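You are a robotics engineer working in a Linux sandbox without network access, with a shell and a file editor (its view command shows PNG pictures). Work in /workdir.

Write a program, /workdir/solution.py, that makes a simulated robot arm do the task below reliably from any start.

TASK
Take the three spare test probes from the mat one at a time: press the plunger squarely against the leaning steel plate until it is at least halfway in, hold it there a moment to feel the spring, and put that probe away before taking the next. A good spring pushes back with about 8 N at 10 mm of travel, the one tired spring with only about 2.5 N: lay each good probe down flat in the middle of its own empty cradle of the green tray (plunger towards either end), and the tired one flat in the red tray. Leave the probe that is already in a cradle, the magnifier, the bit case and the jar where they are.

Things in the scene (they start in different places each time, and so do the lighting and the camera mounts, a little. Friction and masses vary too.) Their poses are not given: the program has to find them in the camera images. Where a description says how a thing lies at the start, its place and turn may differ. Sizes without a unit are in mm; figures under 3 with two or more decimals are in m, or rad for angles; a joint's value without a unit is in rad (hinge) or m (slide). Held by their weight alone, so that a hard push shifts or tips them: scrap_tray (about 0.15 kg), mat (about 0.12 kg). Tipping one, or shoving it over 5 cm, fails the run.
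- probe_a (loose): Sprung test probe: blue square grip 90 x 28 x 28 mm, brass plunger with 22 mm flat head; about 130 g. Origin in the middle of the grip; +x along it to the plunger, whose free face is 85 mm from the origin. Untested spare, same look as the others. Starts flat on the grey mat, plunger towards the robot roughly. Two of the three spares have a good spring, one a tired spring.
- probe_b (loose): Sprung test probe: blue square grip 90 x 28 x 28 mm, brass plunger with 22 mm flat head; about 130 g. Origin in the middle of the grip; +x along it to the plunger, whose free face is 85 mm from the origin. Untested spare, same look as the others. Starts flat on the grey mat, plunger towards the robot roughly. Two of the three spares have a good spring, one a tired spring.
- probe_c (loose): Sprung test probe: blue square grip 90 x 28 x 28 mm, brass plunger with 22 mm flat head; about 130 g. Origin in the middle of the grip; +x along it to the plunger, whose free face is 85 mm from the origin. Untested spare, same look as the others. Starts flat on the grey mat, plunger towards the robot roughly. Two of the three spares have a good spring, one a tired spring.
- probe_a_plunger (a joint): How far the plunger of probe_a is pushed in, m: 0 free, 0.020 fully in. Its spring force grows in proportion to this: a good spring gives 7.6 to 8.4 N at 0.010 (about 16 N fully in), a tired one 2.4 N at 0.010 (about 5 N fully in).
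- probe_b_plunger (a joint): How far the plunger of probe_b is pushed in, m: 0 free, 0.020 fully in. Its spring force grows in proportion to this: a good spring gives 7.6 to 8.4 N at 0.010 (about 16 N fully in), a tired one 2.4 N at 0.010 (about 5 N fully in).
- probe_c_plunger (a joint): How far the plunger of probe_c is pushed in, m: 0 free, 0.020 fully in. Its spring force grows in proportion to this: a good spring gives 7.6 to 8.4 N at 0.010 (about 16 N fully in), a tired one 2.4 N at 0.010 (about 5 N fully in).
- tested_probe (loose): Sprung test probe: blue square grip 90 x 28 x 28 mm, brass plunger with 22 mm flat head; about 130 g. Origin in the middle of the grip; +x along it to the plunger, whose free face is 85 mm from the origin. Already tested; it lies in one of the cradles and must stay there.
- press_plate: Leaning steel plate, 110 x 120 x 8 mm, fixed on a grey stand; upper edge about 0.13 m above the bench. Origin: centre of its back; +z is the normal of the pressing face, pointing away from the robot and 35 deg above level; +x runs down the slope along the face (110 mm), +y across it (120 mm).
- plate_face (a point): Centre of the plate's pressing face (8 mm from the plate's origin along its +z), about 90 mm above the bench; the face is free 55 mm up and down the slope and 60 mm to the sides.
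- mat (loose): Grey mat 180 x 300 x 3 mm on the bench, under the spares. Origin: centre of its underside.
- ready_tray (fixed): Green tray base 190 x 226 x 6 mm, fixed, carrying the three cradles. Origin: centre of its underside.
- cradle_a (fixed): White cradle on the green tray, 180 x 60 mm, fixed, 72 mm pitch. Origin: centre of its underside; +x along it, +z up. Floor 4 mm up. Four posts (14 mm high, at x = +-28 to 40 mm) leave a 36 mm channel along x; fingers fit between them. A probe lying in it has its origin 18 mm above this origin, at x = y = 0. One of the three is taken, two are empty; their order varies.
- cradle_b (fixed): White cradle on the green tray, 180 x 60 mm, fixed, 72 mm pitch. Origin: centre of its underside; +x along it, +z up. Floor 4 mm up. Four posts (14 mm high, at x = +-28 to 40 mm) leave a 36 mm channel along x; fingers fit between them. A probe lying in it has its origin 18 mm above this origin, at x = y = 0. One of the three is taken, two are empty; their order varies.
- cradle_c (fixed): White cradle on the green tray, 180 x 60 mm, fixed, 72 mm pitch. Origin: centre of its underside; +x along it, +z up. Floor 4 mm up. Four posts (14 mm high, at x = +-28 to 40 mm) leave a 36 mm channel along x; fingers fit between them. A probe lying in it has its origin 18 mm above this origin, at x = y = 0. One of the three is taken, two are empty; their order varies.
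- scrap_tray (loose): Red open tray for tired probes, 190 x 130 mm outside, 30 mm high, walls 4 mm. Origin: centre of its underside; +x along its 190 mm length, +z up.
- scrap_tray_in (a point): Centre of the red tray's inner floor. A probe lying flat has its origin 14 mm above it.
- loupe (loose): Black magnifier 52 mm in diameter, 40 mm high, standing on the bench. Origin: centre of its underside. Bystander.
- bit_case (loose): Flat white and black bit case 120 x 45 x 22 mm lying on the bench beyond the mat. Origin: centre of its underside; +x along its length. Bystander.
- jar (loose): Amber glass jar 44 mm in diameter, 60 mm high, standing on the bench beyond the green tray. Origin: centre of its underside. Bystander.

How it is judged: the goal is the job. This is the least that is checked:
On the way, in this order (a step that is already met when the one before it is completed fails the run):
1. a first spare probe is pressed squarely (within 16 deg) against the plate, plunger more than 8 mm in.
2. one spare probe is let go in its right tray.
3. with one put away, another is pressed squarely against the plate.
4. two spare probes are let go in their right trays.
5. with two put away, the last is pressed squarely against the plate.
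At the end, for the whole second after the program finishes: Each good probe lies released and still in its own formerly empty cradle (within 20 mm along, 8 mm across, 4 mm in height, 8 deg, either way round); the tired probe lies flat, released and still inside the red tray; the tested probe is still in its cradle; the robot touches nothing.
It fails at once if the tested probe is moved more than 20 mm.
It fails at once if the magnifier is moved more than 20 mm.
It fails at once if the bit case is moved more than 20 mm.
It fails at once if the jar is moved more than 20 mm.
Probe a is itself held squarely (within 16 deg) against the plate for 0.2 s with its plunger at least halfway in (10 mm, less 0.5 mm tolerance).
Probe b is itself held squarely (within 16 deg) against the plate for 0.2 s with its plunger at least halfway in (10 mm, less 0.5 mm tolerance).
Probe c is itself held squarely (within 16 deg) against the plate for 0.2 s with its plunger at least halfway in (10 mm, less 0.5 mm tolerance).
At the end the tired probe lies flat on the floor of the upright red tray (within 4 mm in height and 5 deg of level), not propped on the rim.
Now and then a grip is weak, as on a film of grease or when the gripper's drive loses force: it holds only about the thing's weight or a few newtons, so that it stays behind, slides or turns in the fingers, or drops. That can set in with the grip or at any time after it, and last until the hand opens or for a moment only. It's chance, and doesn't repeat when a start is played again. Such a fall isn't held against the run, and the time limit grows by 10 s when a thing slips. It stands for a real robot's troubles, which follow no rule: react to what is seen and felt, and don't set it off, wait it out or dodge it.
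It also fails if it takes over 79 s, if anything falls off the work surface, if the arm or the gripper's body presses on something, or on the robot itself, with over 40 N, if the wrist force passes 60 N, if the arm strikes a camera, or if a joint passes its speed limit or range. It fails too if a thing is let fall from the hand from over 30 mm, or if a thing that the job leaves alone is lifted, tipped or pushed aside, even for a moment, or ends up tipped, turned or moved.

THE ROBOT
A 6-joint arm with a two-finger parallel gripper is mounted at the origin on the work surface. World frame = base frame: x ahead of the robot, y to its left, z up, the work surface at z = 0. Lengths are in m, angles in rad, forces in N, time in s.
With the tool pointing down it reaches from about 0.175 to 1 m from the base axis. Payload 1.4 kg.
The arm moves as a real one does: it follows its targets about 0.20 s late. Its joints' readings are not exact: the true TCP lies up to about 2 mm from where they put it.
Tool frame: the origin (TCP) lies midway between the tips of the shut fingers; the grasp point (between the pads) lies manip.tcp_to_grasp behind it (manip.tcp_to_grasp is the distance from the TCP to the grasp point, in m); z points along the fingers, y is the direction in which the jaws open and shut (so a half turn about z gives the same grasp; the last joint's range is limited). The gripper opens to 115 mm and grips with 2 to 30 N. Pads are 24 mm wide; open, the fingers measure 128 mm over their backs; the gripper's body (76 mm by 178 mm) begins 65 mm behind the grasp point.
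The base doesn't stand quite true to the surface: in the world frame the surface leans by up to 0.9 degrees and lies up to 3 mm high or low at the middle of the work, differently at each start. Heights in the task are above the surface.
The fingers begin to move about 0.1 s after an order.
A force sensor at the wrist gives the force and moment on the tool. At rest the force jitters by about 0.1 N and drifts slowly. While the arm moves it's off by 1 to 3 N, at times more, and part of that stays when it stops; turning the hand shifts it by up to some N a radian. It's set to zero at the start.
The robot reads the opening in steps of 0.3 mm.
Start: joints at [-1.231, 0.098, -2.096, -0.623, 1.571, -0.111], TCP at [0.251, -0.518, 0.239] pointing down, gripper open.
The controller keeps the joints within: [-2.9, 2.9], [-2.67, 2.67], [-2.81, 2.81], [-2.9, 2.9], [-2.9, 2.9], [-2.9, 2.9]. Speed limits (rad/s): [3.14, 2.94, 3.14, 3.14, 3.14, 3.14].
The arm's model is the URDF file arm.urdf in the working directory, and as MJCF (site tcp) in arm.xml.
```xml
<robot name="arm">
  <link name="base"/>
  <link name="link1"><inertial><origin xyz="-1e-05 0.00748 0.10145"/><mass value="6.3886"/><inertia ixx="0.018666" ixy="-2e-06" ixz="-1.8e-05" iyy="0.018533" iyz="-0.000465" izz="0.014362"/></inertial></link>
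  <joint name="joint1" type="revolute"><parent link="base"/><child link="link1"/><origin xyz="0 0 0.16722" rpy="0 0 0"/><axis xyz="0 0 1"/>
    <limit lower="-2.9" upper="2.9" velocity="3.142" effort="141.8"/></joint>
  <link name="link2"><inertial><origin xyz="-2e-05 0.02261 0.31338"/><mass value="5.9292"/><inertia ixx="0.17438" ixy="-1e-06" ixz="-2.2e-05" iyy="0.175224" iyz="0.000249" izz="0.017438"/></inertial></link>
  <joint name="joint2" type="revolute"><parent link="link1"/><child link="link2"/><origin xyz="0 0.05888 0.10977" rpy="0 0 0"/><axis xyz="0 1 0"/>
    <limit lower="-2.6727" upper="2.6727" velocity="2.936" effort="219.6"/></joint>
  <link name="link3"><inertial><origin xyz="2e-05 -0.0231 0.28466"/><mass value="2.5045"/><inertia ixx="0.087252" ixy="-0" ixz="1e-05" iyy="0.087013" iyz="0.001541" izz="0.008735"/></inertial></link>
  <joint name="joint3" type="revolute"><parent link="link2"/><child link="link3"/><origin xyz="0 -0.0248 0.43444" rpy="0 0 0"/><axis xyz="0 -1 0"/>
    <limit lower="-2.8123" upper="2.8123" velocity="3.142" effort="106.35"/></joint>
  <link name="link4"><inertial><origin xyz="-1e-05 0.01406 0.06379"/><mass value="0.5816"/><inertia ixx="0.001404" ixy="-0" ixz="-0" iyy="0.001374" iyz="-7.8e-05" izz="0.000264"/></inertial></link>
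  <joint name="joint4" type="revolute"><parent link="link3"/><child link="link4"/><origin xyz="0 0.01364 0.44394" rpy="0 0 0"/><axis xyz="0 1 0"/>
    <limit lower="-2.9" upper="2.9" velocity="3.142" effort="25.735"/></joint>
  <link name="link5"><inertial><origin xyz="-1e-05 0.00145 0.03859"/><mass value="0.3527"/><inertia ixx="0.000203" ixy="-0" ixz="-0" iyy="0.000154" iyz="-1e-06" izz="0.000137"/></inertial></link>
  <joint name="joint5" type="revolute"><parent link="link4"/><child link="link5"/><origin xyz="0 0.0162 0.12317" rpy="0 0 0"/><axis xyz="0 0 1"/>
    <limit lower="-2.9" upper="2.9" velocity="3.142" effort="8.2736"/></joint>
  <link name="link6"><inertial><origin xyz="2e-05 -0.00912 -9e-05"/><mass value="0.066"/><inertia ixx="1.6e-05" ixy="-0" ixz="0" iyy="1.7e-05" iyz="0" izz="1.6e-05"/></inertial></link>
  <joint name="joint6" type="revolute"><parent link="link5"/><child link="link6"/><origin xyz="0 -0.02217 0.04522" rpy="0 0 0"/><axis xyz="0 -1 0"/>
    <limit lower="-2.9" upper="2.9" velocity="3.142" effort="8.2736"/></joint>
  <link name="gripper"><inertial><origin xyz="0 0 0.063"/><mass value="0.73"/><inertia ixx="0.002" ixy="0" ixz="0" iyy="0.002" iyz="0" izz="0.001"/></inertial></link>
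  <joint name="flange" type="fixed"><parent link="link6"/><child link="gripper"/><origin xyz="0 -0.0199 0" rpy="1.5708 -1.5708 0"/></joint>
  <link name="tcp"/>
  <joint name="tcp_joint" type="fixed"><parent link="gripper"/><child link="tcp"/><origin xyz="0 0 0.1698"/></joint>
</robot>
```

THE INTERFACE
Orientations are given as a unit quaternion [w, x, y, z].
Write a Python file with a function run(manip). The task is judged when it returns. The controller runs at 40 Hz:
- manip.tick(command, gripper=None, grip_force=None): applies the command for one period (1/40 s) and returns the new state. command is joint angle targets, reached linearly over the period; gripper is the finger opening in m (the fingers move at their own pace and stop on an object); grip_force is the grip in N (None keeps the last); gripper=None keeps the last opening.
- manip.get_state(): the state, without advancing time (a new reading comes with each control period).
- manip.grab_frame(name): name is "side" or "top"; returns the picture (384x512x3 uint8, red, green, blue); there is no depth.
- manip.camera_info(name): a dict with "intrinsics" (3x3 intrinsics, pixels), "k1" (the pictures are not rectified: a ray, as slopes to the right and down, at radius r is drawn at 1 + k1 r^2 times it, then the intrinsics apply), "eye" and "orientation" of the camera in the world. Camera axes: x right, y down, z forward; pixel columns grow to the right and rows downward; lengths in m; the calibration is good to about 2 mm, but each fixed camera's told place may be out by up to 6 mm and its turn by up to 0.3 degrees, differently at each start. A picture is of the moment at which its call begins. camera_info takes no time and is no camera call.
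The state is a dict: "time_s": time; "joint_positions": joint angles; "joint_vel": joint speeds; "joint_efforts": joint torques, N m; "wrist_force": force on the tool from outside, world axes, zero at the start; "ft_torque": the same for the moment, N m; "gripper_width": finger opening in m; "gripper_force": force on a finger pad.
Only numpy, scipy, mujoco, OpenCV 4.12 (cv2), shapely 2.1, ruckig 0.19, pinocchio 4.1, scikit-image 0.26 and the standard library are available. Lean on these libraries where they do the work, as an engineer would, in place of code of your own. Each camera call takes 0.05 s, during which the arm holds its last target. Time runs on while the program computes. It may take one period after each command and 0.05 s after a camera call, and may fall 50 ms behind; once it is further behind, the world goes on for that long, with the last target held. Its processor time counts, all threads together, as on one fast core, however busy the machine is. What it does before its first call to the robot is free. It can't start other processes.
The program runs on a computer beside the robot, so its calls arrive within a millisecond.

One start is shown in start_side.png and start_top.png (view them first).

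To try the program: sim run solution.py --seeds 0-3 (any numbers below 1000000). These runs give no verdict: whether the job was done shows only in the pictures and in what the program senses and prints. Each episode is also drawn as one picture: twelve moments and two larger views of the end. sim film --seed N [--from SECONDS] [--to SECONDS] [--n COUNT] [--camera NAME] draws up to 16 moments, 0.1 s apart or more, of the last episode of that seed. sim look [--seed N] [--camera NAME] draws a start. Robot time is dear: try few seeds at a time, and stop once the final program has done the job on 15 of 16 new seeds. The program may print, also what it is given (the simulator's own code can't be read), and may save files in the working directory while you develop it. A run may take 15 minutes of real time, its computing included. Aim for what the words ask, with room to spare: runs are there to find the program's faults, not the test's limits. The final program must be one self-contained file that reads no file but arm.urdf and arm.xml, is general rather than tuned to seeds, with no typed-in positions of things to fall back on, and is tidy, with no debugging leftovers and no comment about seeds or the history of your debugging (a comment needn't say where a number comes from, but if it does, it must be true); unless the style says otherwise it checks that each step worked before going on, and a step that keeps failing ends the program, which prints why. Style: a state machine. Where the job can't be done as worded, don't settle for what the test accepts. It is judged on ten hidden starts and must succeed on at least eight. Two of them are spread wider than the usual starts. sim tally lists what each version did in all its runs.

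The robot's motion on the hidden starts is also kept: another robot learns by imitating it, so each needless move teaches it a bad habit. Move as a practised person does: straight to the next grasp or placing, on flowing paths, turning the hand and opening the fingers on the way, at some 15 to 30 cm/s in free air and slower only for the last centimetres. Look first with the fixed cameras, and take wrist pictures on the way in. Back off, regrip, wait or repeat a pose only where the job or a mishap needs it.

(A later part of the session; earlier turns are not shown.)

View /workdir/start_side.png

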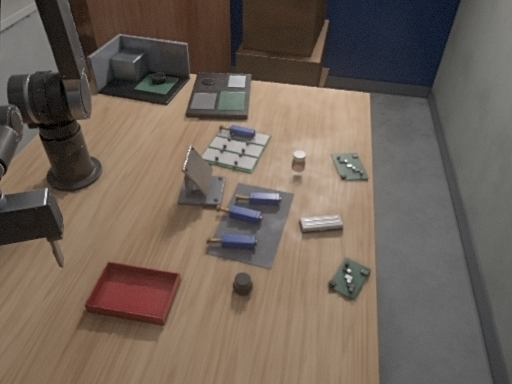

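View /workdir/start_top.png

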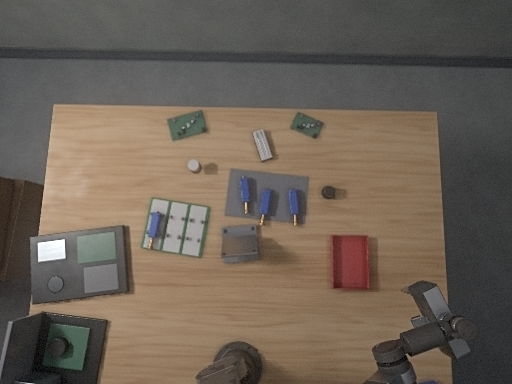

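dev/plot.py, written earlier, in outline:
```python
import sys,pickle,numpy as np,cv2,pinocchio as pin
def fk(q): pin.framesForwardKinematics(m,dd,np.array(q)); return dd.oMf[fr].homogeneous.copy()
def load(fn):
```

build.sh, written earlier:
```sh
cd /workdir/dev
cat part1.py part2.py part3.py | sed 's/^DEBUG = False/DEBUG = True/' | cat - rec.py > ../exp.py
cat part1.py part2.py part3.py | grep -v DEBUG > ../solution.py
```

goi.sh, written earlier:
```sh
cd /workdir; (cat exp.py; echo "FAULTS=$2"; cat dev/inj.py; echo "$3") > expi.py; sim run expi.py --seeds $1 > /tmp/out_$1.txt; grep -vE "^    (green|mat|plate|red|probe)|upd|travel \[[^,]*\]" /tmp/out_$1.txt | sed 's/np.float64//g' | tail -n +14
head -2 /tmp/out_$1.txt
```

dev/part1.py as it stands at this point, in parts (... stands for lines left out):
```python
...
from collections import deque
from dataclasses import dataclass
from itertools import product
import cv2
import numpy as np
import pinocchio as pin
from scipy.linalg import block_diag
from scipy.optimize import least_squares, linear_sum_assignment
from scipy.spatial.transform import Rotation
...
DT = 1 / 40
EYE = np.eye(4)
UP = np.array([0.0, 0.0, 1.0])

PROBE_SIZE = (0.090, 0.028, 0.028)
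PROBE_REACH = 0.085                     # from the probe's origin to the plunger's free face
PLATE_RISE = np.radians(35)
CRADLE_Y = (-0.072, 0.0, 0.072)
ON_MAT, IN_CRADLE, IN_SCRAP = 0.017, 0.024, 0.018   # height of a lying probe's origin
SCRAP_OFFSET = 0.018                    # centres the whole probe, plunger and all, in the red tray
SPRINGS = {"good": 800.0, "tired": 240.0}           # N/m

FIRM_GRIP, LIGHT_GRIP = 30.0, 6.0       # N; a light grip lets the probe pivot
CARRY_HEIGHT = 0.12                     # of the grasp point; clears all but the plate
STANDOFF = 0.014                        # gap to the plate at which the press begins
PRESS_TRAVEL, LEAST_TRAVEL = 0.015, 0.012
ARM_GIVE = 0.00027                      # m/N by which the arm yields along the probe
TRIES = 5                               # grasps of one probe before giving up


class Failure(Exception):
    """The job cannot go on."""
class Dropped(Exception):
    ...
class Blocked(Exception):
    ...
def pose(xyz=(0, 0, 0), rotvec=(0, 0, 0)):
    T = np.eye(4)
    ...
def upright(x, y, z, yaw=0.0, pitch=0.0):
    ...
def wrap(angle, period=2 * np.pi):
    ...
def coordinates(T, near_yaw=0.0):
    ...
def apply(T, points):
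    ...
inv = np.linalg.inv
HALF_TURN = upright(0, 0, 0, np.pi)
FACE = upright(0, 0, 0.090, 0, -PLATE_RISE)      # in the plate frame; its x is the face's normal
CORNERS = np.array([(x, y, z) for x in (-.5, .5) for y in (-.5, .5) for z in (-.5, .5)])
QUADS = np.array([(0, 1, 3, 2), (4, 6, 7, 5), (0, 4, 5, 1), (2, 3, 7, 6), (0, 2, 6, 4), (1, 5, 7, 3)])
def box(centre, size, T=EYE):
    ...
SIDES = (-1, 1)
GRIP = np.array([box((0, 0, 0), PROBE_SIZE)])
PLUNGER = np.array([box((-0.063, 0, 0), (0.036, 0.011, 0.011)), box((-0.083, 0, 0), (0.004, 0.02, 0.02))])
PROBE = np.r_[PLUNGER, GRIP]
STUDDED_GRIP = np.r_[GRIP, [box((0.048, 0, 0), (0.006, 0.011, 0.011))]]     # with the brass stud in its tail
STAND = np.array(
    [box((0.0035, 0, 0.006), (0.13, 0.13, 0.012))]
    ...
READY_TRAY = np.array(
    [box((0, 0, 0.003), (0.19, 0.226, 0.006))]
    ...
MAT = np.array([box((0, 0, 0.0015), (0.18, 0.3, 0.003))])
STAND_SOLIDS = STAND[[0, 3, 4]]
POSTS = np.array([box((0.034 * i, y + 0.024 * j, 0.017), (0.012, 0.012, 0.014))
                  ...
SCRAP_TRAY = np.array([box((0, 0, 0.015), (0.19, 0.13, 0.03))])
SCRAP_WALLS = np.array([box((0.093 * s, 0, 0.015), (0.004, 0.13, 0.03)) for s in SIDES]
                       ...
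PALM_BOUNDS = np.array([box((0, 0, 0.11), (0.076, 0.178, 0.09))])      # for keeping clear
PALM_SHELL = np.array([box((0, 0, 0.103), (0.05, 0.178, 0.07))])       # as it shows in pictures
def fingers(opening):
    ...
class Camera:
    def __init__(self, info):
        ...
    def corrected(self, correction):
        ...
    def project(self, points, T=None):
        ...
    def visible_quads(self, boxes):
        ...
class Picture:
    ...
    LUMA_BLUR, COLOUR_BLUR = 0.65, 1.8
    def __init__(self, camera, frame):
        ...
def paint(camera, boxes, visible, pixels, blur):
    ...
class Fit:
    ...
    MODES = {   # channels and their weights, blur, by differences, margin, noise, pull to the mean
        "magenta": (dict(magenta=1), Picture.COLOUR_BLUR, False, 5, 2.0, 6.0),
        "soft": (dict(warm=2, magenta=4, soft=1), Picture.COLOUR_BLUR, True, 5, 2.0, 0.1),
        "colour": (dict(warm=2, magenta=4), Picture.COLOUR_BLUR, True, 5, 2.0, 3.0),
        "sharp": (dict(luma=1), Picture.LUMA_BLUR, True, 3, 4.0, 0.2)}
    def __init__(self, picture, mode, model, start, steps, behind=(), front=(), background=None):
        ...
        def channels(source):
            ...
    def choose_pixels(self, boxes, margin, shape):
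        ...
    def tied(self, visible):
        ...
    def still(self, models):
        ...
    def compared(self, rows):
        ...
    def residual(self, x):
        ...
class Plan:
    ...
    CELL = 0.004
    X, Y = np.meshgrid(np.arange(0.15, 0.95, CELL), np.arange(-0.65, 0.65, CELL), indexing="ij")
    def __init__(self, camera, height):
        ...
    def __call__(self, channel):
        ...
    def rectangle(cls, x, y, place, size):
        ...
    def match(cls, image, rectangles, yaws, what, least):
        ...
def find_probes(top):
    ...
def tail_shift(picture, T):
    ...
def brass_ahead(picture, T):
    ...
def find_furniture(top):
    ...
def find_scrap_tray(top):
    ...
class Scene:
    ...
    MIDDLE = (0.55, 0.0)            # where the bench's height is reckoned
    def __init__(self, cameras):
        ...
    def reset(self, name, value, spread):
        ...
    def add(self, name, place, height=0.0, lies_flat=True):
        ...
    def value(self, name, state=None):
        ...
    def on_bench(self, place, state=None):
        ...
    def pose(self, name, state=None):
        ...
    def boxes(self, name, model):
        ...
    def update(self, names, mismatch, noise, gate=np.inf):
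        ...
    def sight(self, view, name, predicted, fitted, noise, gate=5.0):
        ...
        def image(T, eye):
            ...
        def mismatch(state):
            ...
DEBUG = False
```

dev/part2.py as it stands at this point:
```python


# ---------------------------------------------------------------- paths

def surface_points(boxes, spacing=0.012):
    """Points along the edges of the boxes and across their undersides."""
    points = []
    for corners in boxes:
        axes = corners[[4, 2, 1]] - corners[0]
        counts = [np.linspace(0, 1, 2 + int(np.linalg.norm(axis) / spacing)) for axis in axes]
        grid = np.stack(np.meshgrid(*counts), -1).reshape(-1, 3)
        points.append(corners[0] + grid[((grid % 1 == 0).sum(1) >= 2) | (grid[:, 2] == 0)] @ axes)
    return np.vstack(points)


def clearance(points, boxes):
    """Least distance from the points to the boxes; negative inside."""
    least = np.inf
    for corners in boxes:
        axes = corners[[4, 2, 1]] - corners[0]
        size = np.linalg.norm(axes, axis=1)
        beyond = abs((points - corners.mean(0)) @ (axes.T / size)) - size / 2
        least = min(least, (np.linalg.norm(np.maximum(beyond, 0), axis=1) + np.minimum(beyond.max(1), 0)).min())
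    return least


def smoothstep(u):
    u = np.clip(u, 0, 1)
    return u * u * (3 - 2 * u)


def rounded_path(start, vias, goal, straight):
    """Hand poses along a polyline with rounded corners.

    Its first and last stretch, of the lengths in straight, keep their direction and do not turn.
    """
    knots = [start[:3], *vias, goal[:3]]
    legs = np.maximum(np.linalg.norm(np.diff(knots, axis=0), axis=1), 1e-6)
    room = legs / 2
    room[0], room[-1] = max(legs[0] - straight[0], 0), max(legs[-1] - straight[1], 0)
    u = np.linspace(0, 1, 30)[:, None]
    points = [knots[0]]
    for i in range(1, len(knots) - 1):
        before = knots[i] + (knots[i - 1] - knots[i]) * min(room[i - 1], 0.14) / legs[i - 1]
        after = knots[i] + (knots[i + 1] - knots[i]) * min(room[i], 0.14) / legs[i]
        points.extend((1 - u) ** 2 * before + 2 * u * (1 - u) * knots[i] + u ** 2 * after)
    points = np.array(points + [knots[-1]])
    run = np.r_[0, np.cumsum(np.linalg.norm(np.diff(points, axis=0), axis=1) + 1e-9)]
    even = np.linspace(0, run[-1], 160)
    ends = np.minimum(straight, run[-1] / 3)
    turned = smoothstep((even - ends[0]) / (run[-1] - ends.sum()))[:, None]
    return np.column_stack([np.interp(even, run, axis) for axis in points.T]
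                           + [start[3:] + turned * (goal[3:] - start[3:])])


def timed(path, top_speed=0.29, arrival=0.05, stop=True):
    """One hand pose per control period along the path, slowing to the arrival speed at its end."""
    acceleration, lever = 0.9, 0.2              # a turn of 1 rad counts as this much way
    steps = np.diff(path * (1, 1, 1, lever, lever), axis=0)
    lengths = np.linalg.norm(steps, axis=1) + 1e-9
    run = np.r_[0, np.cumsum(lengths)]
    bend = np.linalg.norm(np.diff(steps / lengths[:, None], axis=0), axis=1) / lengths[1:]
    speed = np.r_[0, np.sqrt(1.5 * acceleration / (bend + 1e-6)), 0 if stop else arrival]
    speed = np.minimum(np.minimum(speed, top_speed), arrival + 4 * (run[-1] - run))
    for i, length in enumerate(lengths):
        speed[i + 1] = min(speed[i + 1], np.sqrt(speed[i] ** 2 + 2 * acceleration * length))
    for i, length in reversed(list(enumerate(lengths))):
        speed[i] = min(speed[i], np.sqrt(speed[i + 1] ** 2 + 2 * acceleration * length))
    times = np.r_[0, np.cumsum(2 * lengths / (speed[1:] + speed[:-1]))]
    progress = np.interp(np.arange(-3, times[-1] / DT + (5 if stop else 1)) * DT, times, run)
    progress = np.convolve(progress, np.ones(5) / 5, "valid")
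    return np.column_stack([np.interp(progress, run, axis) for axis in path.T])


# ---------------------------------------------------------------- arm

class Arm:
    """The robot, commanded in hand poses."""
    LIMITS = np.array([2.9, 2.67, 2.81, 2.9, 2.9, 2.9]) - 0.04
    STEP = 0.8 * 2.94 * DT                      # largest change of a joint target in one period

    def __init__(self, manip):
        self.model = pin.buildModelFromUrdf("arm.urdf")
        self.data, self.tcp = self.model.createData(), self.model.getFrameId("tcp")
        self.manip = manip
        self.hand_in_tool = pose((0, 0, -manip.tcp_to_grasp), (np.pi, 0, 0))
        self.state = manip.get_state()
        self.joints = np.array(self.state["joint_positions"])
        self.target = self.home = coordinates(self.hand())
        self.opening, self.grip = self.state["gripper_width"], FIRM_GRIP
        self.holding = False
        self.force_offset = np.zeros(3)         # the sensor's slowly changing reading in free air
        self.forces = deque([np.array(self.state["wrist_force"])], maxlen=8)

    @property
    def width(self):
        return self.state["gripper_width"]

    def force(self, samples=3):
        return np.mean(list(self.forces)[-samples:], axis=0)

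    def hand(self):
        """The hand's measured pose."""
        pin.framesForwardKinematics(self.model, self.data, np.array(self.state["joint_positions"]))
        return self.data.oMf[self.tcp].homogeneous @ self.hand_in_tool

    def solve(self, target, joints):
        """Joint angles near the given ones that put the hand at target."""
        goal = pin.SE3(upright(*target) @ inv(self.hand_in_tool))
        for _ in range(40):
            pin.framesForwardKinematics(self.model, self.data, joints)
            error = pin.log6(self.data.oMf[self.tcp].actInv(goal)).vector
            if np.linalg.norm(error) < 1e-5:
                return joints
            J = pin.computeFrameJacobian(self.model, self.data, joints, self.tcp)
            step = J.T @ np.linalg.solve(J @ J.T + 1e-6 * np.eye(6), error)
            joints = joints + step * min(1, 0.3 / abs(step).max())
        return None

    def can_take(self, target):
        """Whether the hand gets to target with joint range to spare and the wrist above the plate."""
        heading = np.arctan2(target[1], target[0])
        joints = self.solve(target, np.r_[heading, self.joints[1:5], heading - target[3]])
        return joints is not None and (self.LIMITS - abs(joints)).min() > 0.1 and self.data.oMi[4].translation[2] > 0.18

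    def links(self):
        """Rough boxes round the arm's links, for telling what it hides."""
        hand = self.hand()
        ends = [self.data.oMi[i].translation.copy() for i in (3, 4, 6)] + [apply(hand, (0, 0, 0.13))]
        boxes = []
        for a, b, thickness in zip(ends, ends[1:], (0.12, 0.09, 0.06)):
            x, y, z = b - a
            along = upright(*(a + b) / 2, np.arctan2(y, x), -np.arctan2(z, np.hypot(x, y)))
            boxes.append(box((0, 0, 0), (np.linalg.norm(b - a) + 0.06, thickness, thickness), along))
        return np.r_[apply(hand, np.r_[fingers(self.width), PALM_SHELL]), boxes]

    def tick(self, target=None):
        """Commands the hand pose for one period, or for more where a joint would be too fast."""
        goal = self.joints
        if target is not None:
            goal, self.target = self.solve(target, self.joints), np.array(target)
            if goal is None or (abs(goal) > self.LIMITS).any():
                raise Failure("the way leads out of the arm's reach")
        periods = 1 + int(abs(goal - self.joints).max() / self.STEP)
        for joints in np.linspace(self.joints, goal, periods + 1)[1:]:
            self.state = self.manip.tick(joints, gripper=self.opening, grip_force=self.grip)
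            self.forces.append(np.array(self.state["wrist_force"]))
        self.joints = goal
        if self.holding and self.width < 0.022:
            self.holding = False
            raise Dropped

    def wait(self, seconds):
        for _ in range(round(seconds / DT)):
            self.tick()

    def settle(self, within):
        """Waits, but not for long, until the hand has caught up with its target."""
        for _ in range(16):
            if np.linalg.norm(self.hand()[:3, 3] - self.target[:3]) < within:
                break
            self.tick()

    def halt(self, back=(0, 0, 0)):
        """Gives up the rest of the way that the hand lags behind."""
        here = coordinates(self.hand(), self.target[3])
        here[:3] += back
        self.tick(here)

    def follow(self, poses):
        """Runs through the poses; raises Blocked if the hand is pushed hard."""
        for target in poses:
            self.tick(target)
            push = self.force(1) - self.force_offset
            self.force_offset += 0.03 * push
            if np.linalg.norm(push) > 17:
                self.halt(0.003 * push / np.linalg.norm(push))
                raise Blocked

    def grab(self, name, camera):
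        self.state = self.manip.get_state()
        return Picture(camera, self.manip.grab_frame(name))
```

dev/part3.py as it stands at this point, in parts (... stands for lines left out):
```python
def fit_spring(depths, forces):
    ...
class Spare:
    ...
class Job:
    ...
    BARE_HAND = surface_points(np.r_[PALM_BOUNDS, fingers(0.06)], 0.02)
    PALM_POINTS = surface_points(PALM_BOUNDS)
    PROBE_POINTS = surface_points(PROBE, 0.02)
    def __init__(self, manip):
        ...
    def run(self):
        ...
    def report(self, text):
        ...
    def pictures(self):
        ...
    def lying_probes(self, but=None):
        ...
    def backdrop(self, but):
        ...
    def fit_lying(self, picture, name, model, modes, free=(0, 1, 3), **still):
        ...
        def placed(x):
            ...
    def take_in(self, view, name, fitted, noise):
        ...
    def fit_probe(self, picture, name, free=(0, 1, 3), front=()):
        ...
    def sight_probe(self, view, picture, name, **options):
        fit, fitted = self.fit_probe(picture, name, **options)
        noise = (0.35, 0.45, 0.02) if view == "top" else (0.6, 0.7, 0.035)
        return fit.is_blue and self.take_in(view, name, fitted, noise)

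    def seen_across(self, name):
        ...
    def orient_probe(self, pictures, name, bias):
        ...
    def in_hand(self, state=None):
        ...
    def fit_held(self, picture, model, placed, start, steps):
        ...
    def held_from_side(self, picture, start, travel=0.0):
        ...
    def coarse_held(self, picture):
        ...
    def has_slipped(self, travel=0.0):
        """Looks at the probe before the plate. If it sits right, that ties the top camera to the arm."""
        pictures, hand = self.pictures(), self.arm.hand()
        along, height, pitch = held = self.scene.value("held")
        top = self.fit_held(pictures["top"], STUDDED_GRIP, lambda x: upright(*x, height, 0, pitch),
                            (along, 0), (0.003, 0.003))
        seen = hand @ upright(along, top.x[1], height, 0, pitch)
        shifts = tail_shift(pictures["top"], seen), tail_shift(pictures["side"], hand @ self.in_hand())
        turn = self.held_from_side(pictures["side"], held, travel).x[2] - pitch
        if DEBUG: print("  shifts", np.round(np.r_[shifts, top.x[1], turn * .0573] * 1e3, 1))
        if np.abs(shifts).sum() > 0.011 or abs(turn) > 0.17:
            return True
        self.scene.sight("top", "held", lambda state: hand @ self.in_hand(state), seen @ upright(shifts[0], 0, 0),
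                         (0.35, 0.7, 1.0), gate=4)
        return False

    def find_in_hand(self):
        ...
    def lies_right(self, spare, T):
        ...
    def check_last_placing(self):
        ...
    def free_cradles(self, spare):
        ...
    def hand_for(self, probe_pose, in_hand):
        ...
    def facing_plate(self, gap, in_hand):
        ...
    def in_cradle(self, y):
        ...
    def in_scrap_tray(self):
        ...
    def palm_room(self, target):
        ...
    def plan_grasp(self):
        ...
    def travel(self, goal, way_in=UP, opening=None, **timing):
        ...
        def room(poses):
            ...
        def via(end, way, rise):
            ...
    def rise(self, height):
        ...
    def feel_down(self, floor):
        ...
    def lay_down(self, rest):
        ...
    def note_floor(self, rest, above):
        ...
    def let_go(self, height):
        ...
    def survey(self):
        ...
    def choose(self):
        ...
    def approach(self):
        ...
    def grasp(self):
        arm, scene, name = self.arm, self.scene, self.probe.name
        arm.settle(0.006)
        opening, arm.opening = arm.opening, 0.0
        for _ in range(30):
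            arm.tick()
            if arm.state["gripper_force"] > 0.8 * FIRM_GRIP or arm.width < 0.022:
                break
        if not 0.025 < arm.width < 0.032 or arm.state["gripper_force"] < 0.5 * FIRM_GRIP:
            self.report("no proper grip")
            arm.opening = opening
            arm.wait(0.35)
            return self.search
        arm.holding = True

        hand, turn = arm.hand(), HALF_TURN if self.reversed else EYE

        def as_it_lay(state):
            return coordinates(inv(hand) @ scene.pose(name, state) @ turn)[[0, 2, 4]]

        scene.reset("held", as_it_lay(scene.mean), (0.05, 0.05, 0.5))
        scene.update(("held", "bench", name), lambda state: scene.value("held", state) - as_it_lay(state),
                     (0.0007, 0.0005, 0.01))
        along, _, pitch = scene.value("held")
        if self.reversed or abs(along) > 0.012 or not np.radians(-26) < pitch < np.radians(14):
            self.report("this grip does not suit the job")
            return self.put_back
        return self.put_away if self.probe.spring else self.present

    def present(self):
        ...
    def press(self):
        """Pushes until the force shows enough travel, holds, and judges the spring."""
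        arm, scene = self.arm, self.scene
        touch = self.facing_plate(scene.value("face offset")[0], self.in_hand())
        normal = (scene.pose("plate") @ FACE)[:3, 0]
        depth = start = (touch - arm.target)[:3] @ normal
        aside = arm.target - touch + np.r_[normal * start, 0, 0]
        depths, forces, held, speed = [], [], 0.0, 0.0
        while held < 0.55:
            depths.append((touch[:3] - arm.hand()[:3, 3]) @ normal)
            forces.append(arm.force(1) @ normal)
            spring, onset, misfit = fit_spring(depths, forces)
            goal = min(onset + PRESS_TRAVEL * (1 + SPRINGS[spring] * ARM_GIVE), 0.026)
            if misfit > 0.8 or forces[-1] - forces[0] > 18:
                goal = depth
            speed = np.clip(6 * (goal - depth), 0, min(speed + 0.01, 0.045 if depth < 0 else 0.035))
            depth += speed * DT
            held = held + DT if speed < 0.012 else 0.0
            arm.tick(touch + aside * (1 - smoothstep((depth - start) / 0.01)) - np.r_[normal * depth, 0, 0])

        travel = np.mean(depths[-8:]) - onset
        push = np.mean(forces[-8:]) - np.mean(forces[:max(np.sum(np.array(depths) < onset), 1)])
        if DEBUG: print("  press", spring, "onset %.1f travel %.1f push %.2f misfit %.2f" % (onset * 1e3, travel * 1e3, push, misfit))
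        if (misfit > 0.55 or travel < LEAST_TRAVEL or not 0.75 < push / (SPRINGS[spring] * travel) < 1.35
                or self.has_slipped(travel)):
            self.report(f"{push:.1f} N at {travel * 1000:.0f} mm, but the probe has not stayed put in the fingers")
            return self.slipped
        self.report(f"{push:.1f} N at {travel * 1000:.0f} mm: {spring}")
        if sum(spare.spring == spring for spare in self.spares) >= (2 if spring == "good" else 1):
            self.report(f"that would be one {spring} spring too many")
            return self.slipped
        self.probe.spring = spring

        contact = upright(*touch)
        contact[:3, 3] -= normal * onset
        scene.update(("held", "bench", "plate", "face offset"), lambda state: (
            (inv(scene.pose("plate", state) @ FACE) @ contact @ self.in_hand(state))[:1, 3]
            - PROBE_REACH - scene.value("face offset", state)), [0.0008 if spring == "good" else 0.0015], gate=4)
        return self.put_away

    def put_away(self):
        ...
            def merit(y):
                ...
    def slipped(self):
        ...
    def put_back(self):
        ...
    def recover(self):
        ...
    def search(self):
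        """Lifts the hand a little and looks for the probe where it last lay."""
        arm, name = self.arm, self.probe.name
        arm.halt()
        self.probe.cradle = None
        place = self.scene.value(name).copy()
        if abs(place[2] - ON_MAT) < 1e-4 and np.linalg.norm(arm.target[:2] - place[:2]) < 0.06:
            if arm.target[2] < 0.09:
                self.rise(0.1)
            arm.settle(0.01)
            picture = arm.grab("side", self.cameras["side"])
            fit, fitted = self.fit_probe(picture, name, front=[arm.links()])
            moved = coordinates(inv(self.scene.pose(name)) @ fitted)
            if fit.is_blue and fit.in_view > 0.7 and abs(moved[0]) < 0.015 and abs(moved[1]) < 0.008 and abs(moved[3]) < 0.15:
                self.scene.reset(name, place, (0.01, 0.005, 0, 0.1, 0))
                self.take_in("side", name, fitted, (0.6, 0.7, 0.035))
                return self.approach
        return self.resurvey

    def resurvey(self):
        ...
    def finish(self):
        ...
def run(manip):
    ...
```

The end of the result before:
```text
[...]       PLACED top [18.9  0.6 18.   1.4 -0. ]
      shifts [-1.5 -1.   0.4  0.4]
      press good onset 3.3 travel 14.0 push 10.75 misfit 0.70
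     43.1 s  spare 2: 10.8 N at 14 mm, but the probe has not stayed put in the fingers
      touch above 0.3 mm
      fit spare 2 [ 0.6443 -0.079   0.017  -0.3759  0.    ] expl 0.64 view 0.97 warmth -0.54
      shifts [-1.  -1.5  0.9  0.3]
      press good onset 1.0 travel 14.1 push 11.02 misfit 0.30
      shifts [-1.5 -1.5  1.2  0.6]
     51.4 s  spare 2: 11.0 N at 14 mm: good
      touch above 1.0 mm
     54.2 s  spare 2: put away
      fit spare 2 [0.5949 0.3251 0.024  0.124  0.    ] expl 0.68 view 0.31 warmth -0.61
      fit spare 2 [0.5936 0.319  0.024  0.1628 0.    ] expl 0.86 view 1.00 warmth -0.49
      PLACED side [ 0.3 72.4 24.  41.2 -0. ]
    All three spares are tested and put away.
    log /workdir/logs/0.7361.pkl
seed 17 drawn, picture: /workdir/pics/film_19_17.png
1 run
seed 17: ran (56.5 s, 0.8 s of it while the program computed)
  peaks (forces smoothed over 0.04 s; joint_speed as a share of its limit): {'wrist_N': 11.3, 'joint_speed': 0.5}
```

```bash
cd /workdir; python3 - <<'E'
import sys; sys.path.insert(0,'dev')
from plot import *
d=load('logs/0.7361.pkl'); t=d['t']; rows=[]
for a,b in((20,23),(40.8,44)):
    s=(t>a)&(t<b); rows+=[('F',t[s],d['F'][s]),('w gf z',t[s],np.c_[d['w'][s]*1e3,d['gf'][s],d['P'][s,2,3]*200])]
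plot(rows)
E
sim film --seed 17 --from 26.5 --to 37 --n 16
```

View /tmp/m.png

```text
picture: /workdir/pics/part_1_17.png
```

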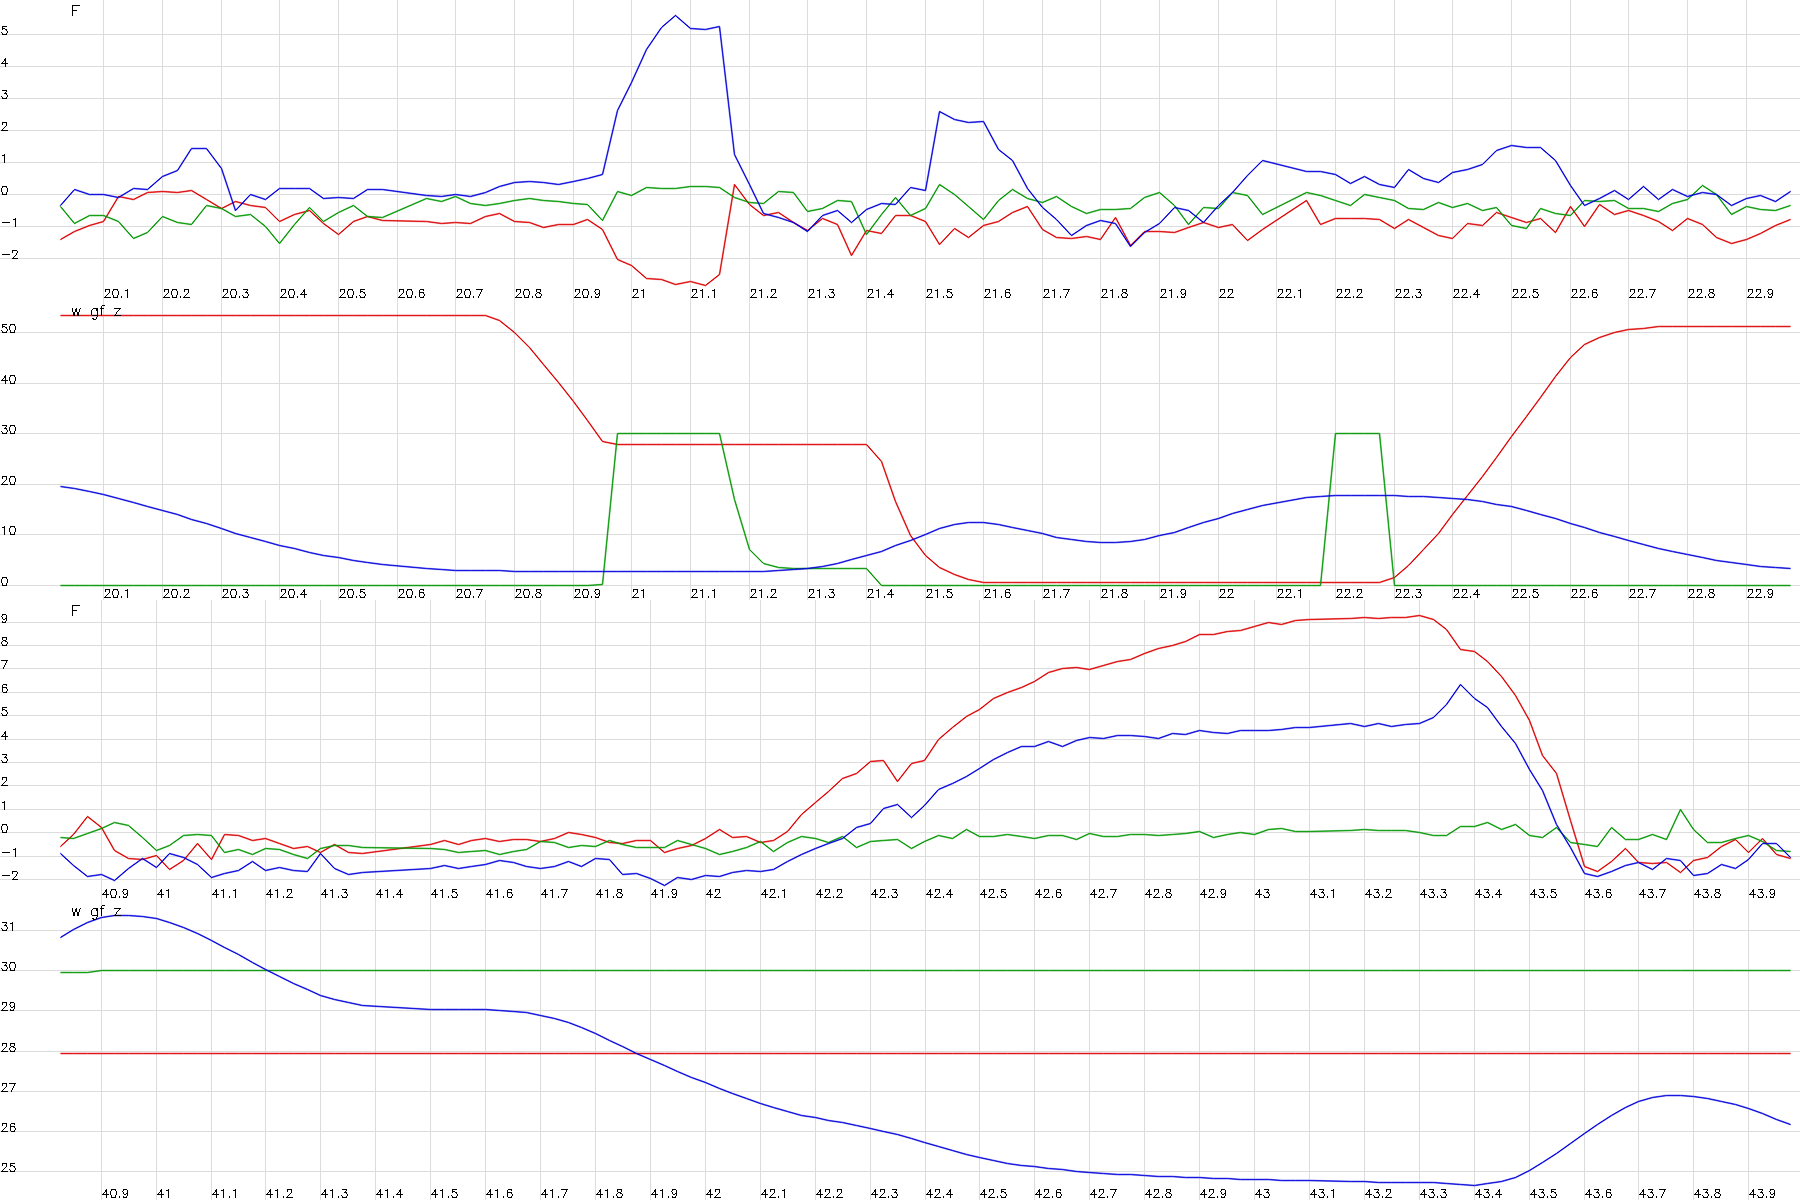

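```bash
cd /workdir/dev; python3 - <<'E'
s=open('part1.py').read()
s=s.replace('PRESS_TRAVEL, LEAST_TRAVEL = 0.015, 0.012','PRESS_TRAVEL, LEAST_TRAVEL = 0.015, 0.011')
s=s.replace('''"tired": 240.0}           # N/m
''','''"tired": 240.0}           # N/m
MISFIT = {"good": 1.2, "tired": 0.55}               # N; a sliding grip can mimic only a tired spring
''')
open('part1.py','w').write(s)
s=open('part2.py').read()
def rep(a,b,c):
    global s
    i=s.index(a); j=s.index(b,i); s=s[:i]+c+s[j:]
rep('    def halt','    def follow','')
s=s.replace('''                self.halt(0.003 * push / np.linalg.norm(push))
''','''                self.tick(coordinates(self.hand(), target[3]) + (*push * 0.0002, 0, 0))
''').replace('raises Blocked if the hand is pushed hard','gives way and raises Blocked if the hand is pushed hard')
open('part2.py','w').write(s)
s=open('part3.py').read()
s=s.replace('''        arm.halt()
        self.probe.cradle = None
''','''        arm.opening, arm.grip, self.probe.cradle = max(arm.opening, 0.048), FIRM_GRIP, None
''').replace('place[:2]) < 0.06:','place[:2]) < 0.1:')
s=s.replace('if misfit > 0.8 or','if misfit > MISFIT[spring] + 0.2 or')
rep('        if (misfit > 0.55','            self.report(f"{push:.1f} N at {travel * 1000:.0f} mm, but','''        if misfit > MISFIT[spring] or min(travel, push / SPRINGS[spring]) < LEAST_TRAVEL or self.has_slipped(travel):
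''')
s=s.replace('if np.abs(shifts).sum() > 0.011 or abs(turn) > 0.17:','if abs(sum(shifts)) / 2 > 0.007 or abs(shifts[0] - shifts[1]) > 0.01 or abs(turn) > 0.17:')
s=s.replace('(0.6, 0.7, 0.035)','(1.2, 1.0, 0.05)')
s=s.replace('arm.settle(0.006)','arm.settle(0.0045)')
open('part3.py','w').write(s)
E
sh build.sh; sh goi.sh 14 "[('approach',1,0.034,'offset'),('present',1,0.5,'weak'),('put_away',1,0.007,'trayoff'),('put_away',2,0.007,'trayoff')]"; cd ..; sim film --seed 14 --from 4.5 --to 12 --n 16
```

```text
      fit green tray [0.4776 0.2424 0.     0.0585 0.    ] expl 0.51 view 0.89 warmth 0.04
      INJECT approach offset 0.0
      INJECT present weak 4.4
      held [-0.029   0.0014] from [0.0056 0.    ] expl 0.64 view 0.49 warmth -0.07
      held [ 0.0142 -0.0091  0.0122] from [ 0.0056 -0.0063  0.0018] expl 0.31 view 0.81 warmth 0.01
      shifts [  inf -20.5   1.4   0.6]
      5.9 s  spare 3: the grip is not holding
      held [-0.0109 -0.0242 -0.8654] from [-0.0109 -0.03   -0.8709] expl 0.86 view 0.82 warmth -0.13
      touch above 3.7 mm
      fit spare 3 [ 0.5834 -0.1628  0.017  -0.1908  0.    ] expl 0.72 view 0.86 warmth -0.68
      held [ 0.0061 -0.0009] from [0.0056 0.    ] expl 0.89 view 0.73 warmth -0.73
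      held [ 0.007  -0.0057  0.0231] from [ 0.0056 -0.0062  0.0015] expl 0.73 view 0.78 warmth -0.29
      shifts [-3.  -3.5 -0.9  1.2]
      press tired onset 1.3 travel 14.6 push 3.53 misfit 0.22
      held [0.0053 0.0001] from [0.0042 0.    ] expl 0.86 view 0.75 warmth -0.72
      held [ 0.008  -0.0032  0.0364] from [ 0.0042 -0.0059  0.0017] expl 0.77 view 0.76 warmth -0.34
      shifts [-4.  -1.   0.1  2. ]
     15.0 s  spare 3: 3.5 N at 15 mm: tired
      INJECT put_away trayoff 15.0
      travel [(0.002), (0.008)]
      touch above -0.3 mm
     18.3 s  spare 3: put away
      fit spare 3 [ 0.4298 -0.3399  0.018  -0.0954  0.    ] expl 0.93 view 1.00 warmth -0.73
      PLACED top [ 19.   -1.4  18.  -30.6   0. ]
      held [0.0103 0.001 ] from [0.0056 0.    ] expl 0.90 view 0.78 warmth -0.77
      held [ 0.0105 -0.0062  0.0072] from [ 0.0056 -0.0063  0.0016] expl 0.74 view 0.79 warmth -0.33
      shifts [2.5 2.  1.  0.3]
      press good onset 0.3 travel 14.6 push 11.70 misfit 0.24
      held [0.0075 0.0007] from [0.0065 0.    ] expl 0.86 view 0.79 warmth -0.76
      held [ 0.0104 -0.0049  0.0283] from [ 0.0065 -0.0068  0.0019] expl 0.77 view 0.77 warmth -0.37
      shifts [-2.5  1.   0.7  1.5]
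     24.5 s  spare 2: 11.7 N at 15 mm: good
      INJECT put_away trayoff 24.5
      touch above 13.1 mm
     26.5 s  spare 2: touched down too high
     26.5 s  spare 2: the hand met something
     26.6 s  spare 2: the hand met something
      held [ 0.008  -0.0062  0.1209] from [ 0.0099 -0.0129  0.1757] expl 0.78 view 0.71 warmth -0.39
      touch above 0.0 mm
      fit spare 2 [ 0.6665 -0.0612  0.017  -0.1514  0.    ] expl 0.81 view 0.98 warmth -0.64
      touch above 13.1 mm
     34.4 s  spare 2: touched down too high
     34.4 s  spare 2: the hand met something
     34.5 s  spare 2: the hand met something
    Stopped: the hand keeps meeting something
    log /workdir/logs/0.7289.pkl
seed 14 drawn, picture: /workdir/pics/film_20_14.png
1 run
seed 14: ran (35.76 s, 0.71 s of it while the program computed)
  peaks (forces smoothed over 0.04 s; joint_speed as a share of its limit): {'wrist_N': 36.82, 'joint_speed': 0.58}
picture: /workdir/pics/part_2_14.png
```

View /workdir/pics/part_2_14.png

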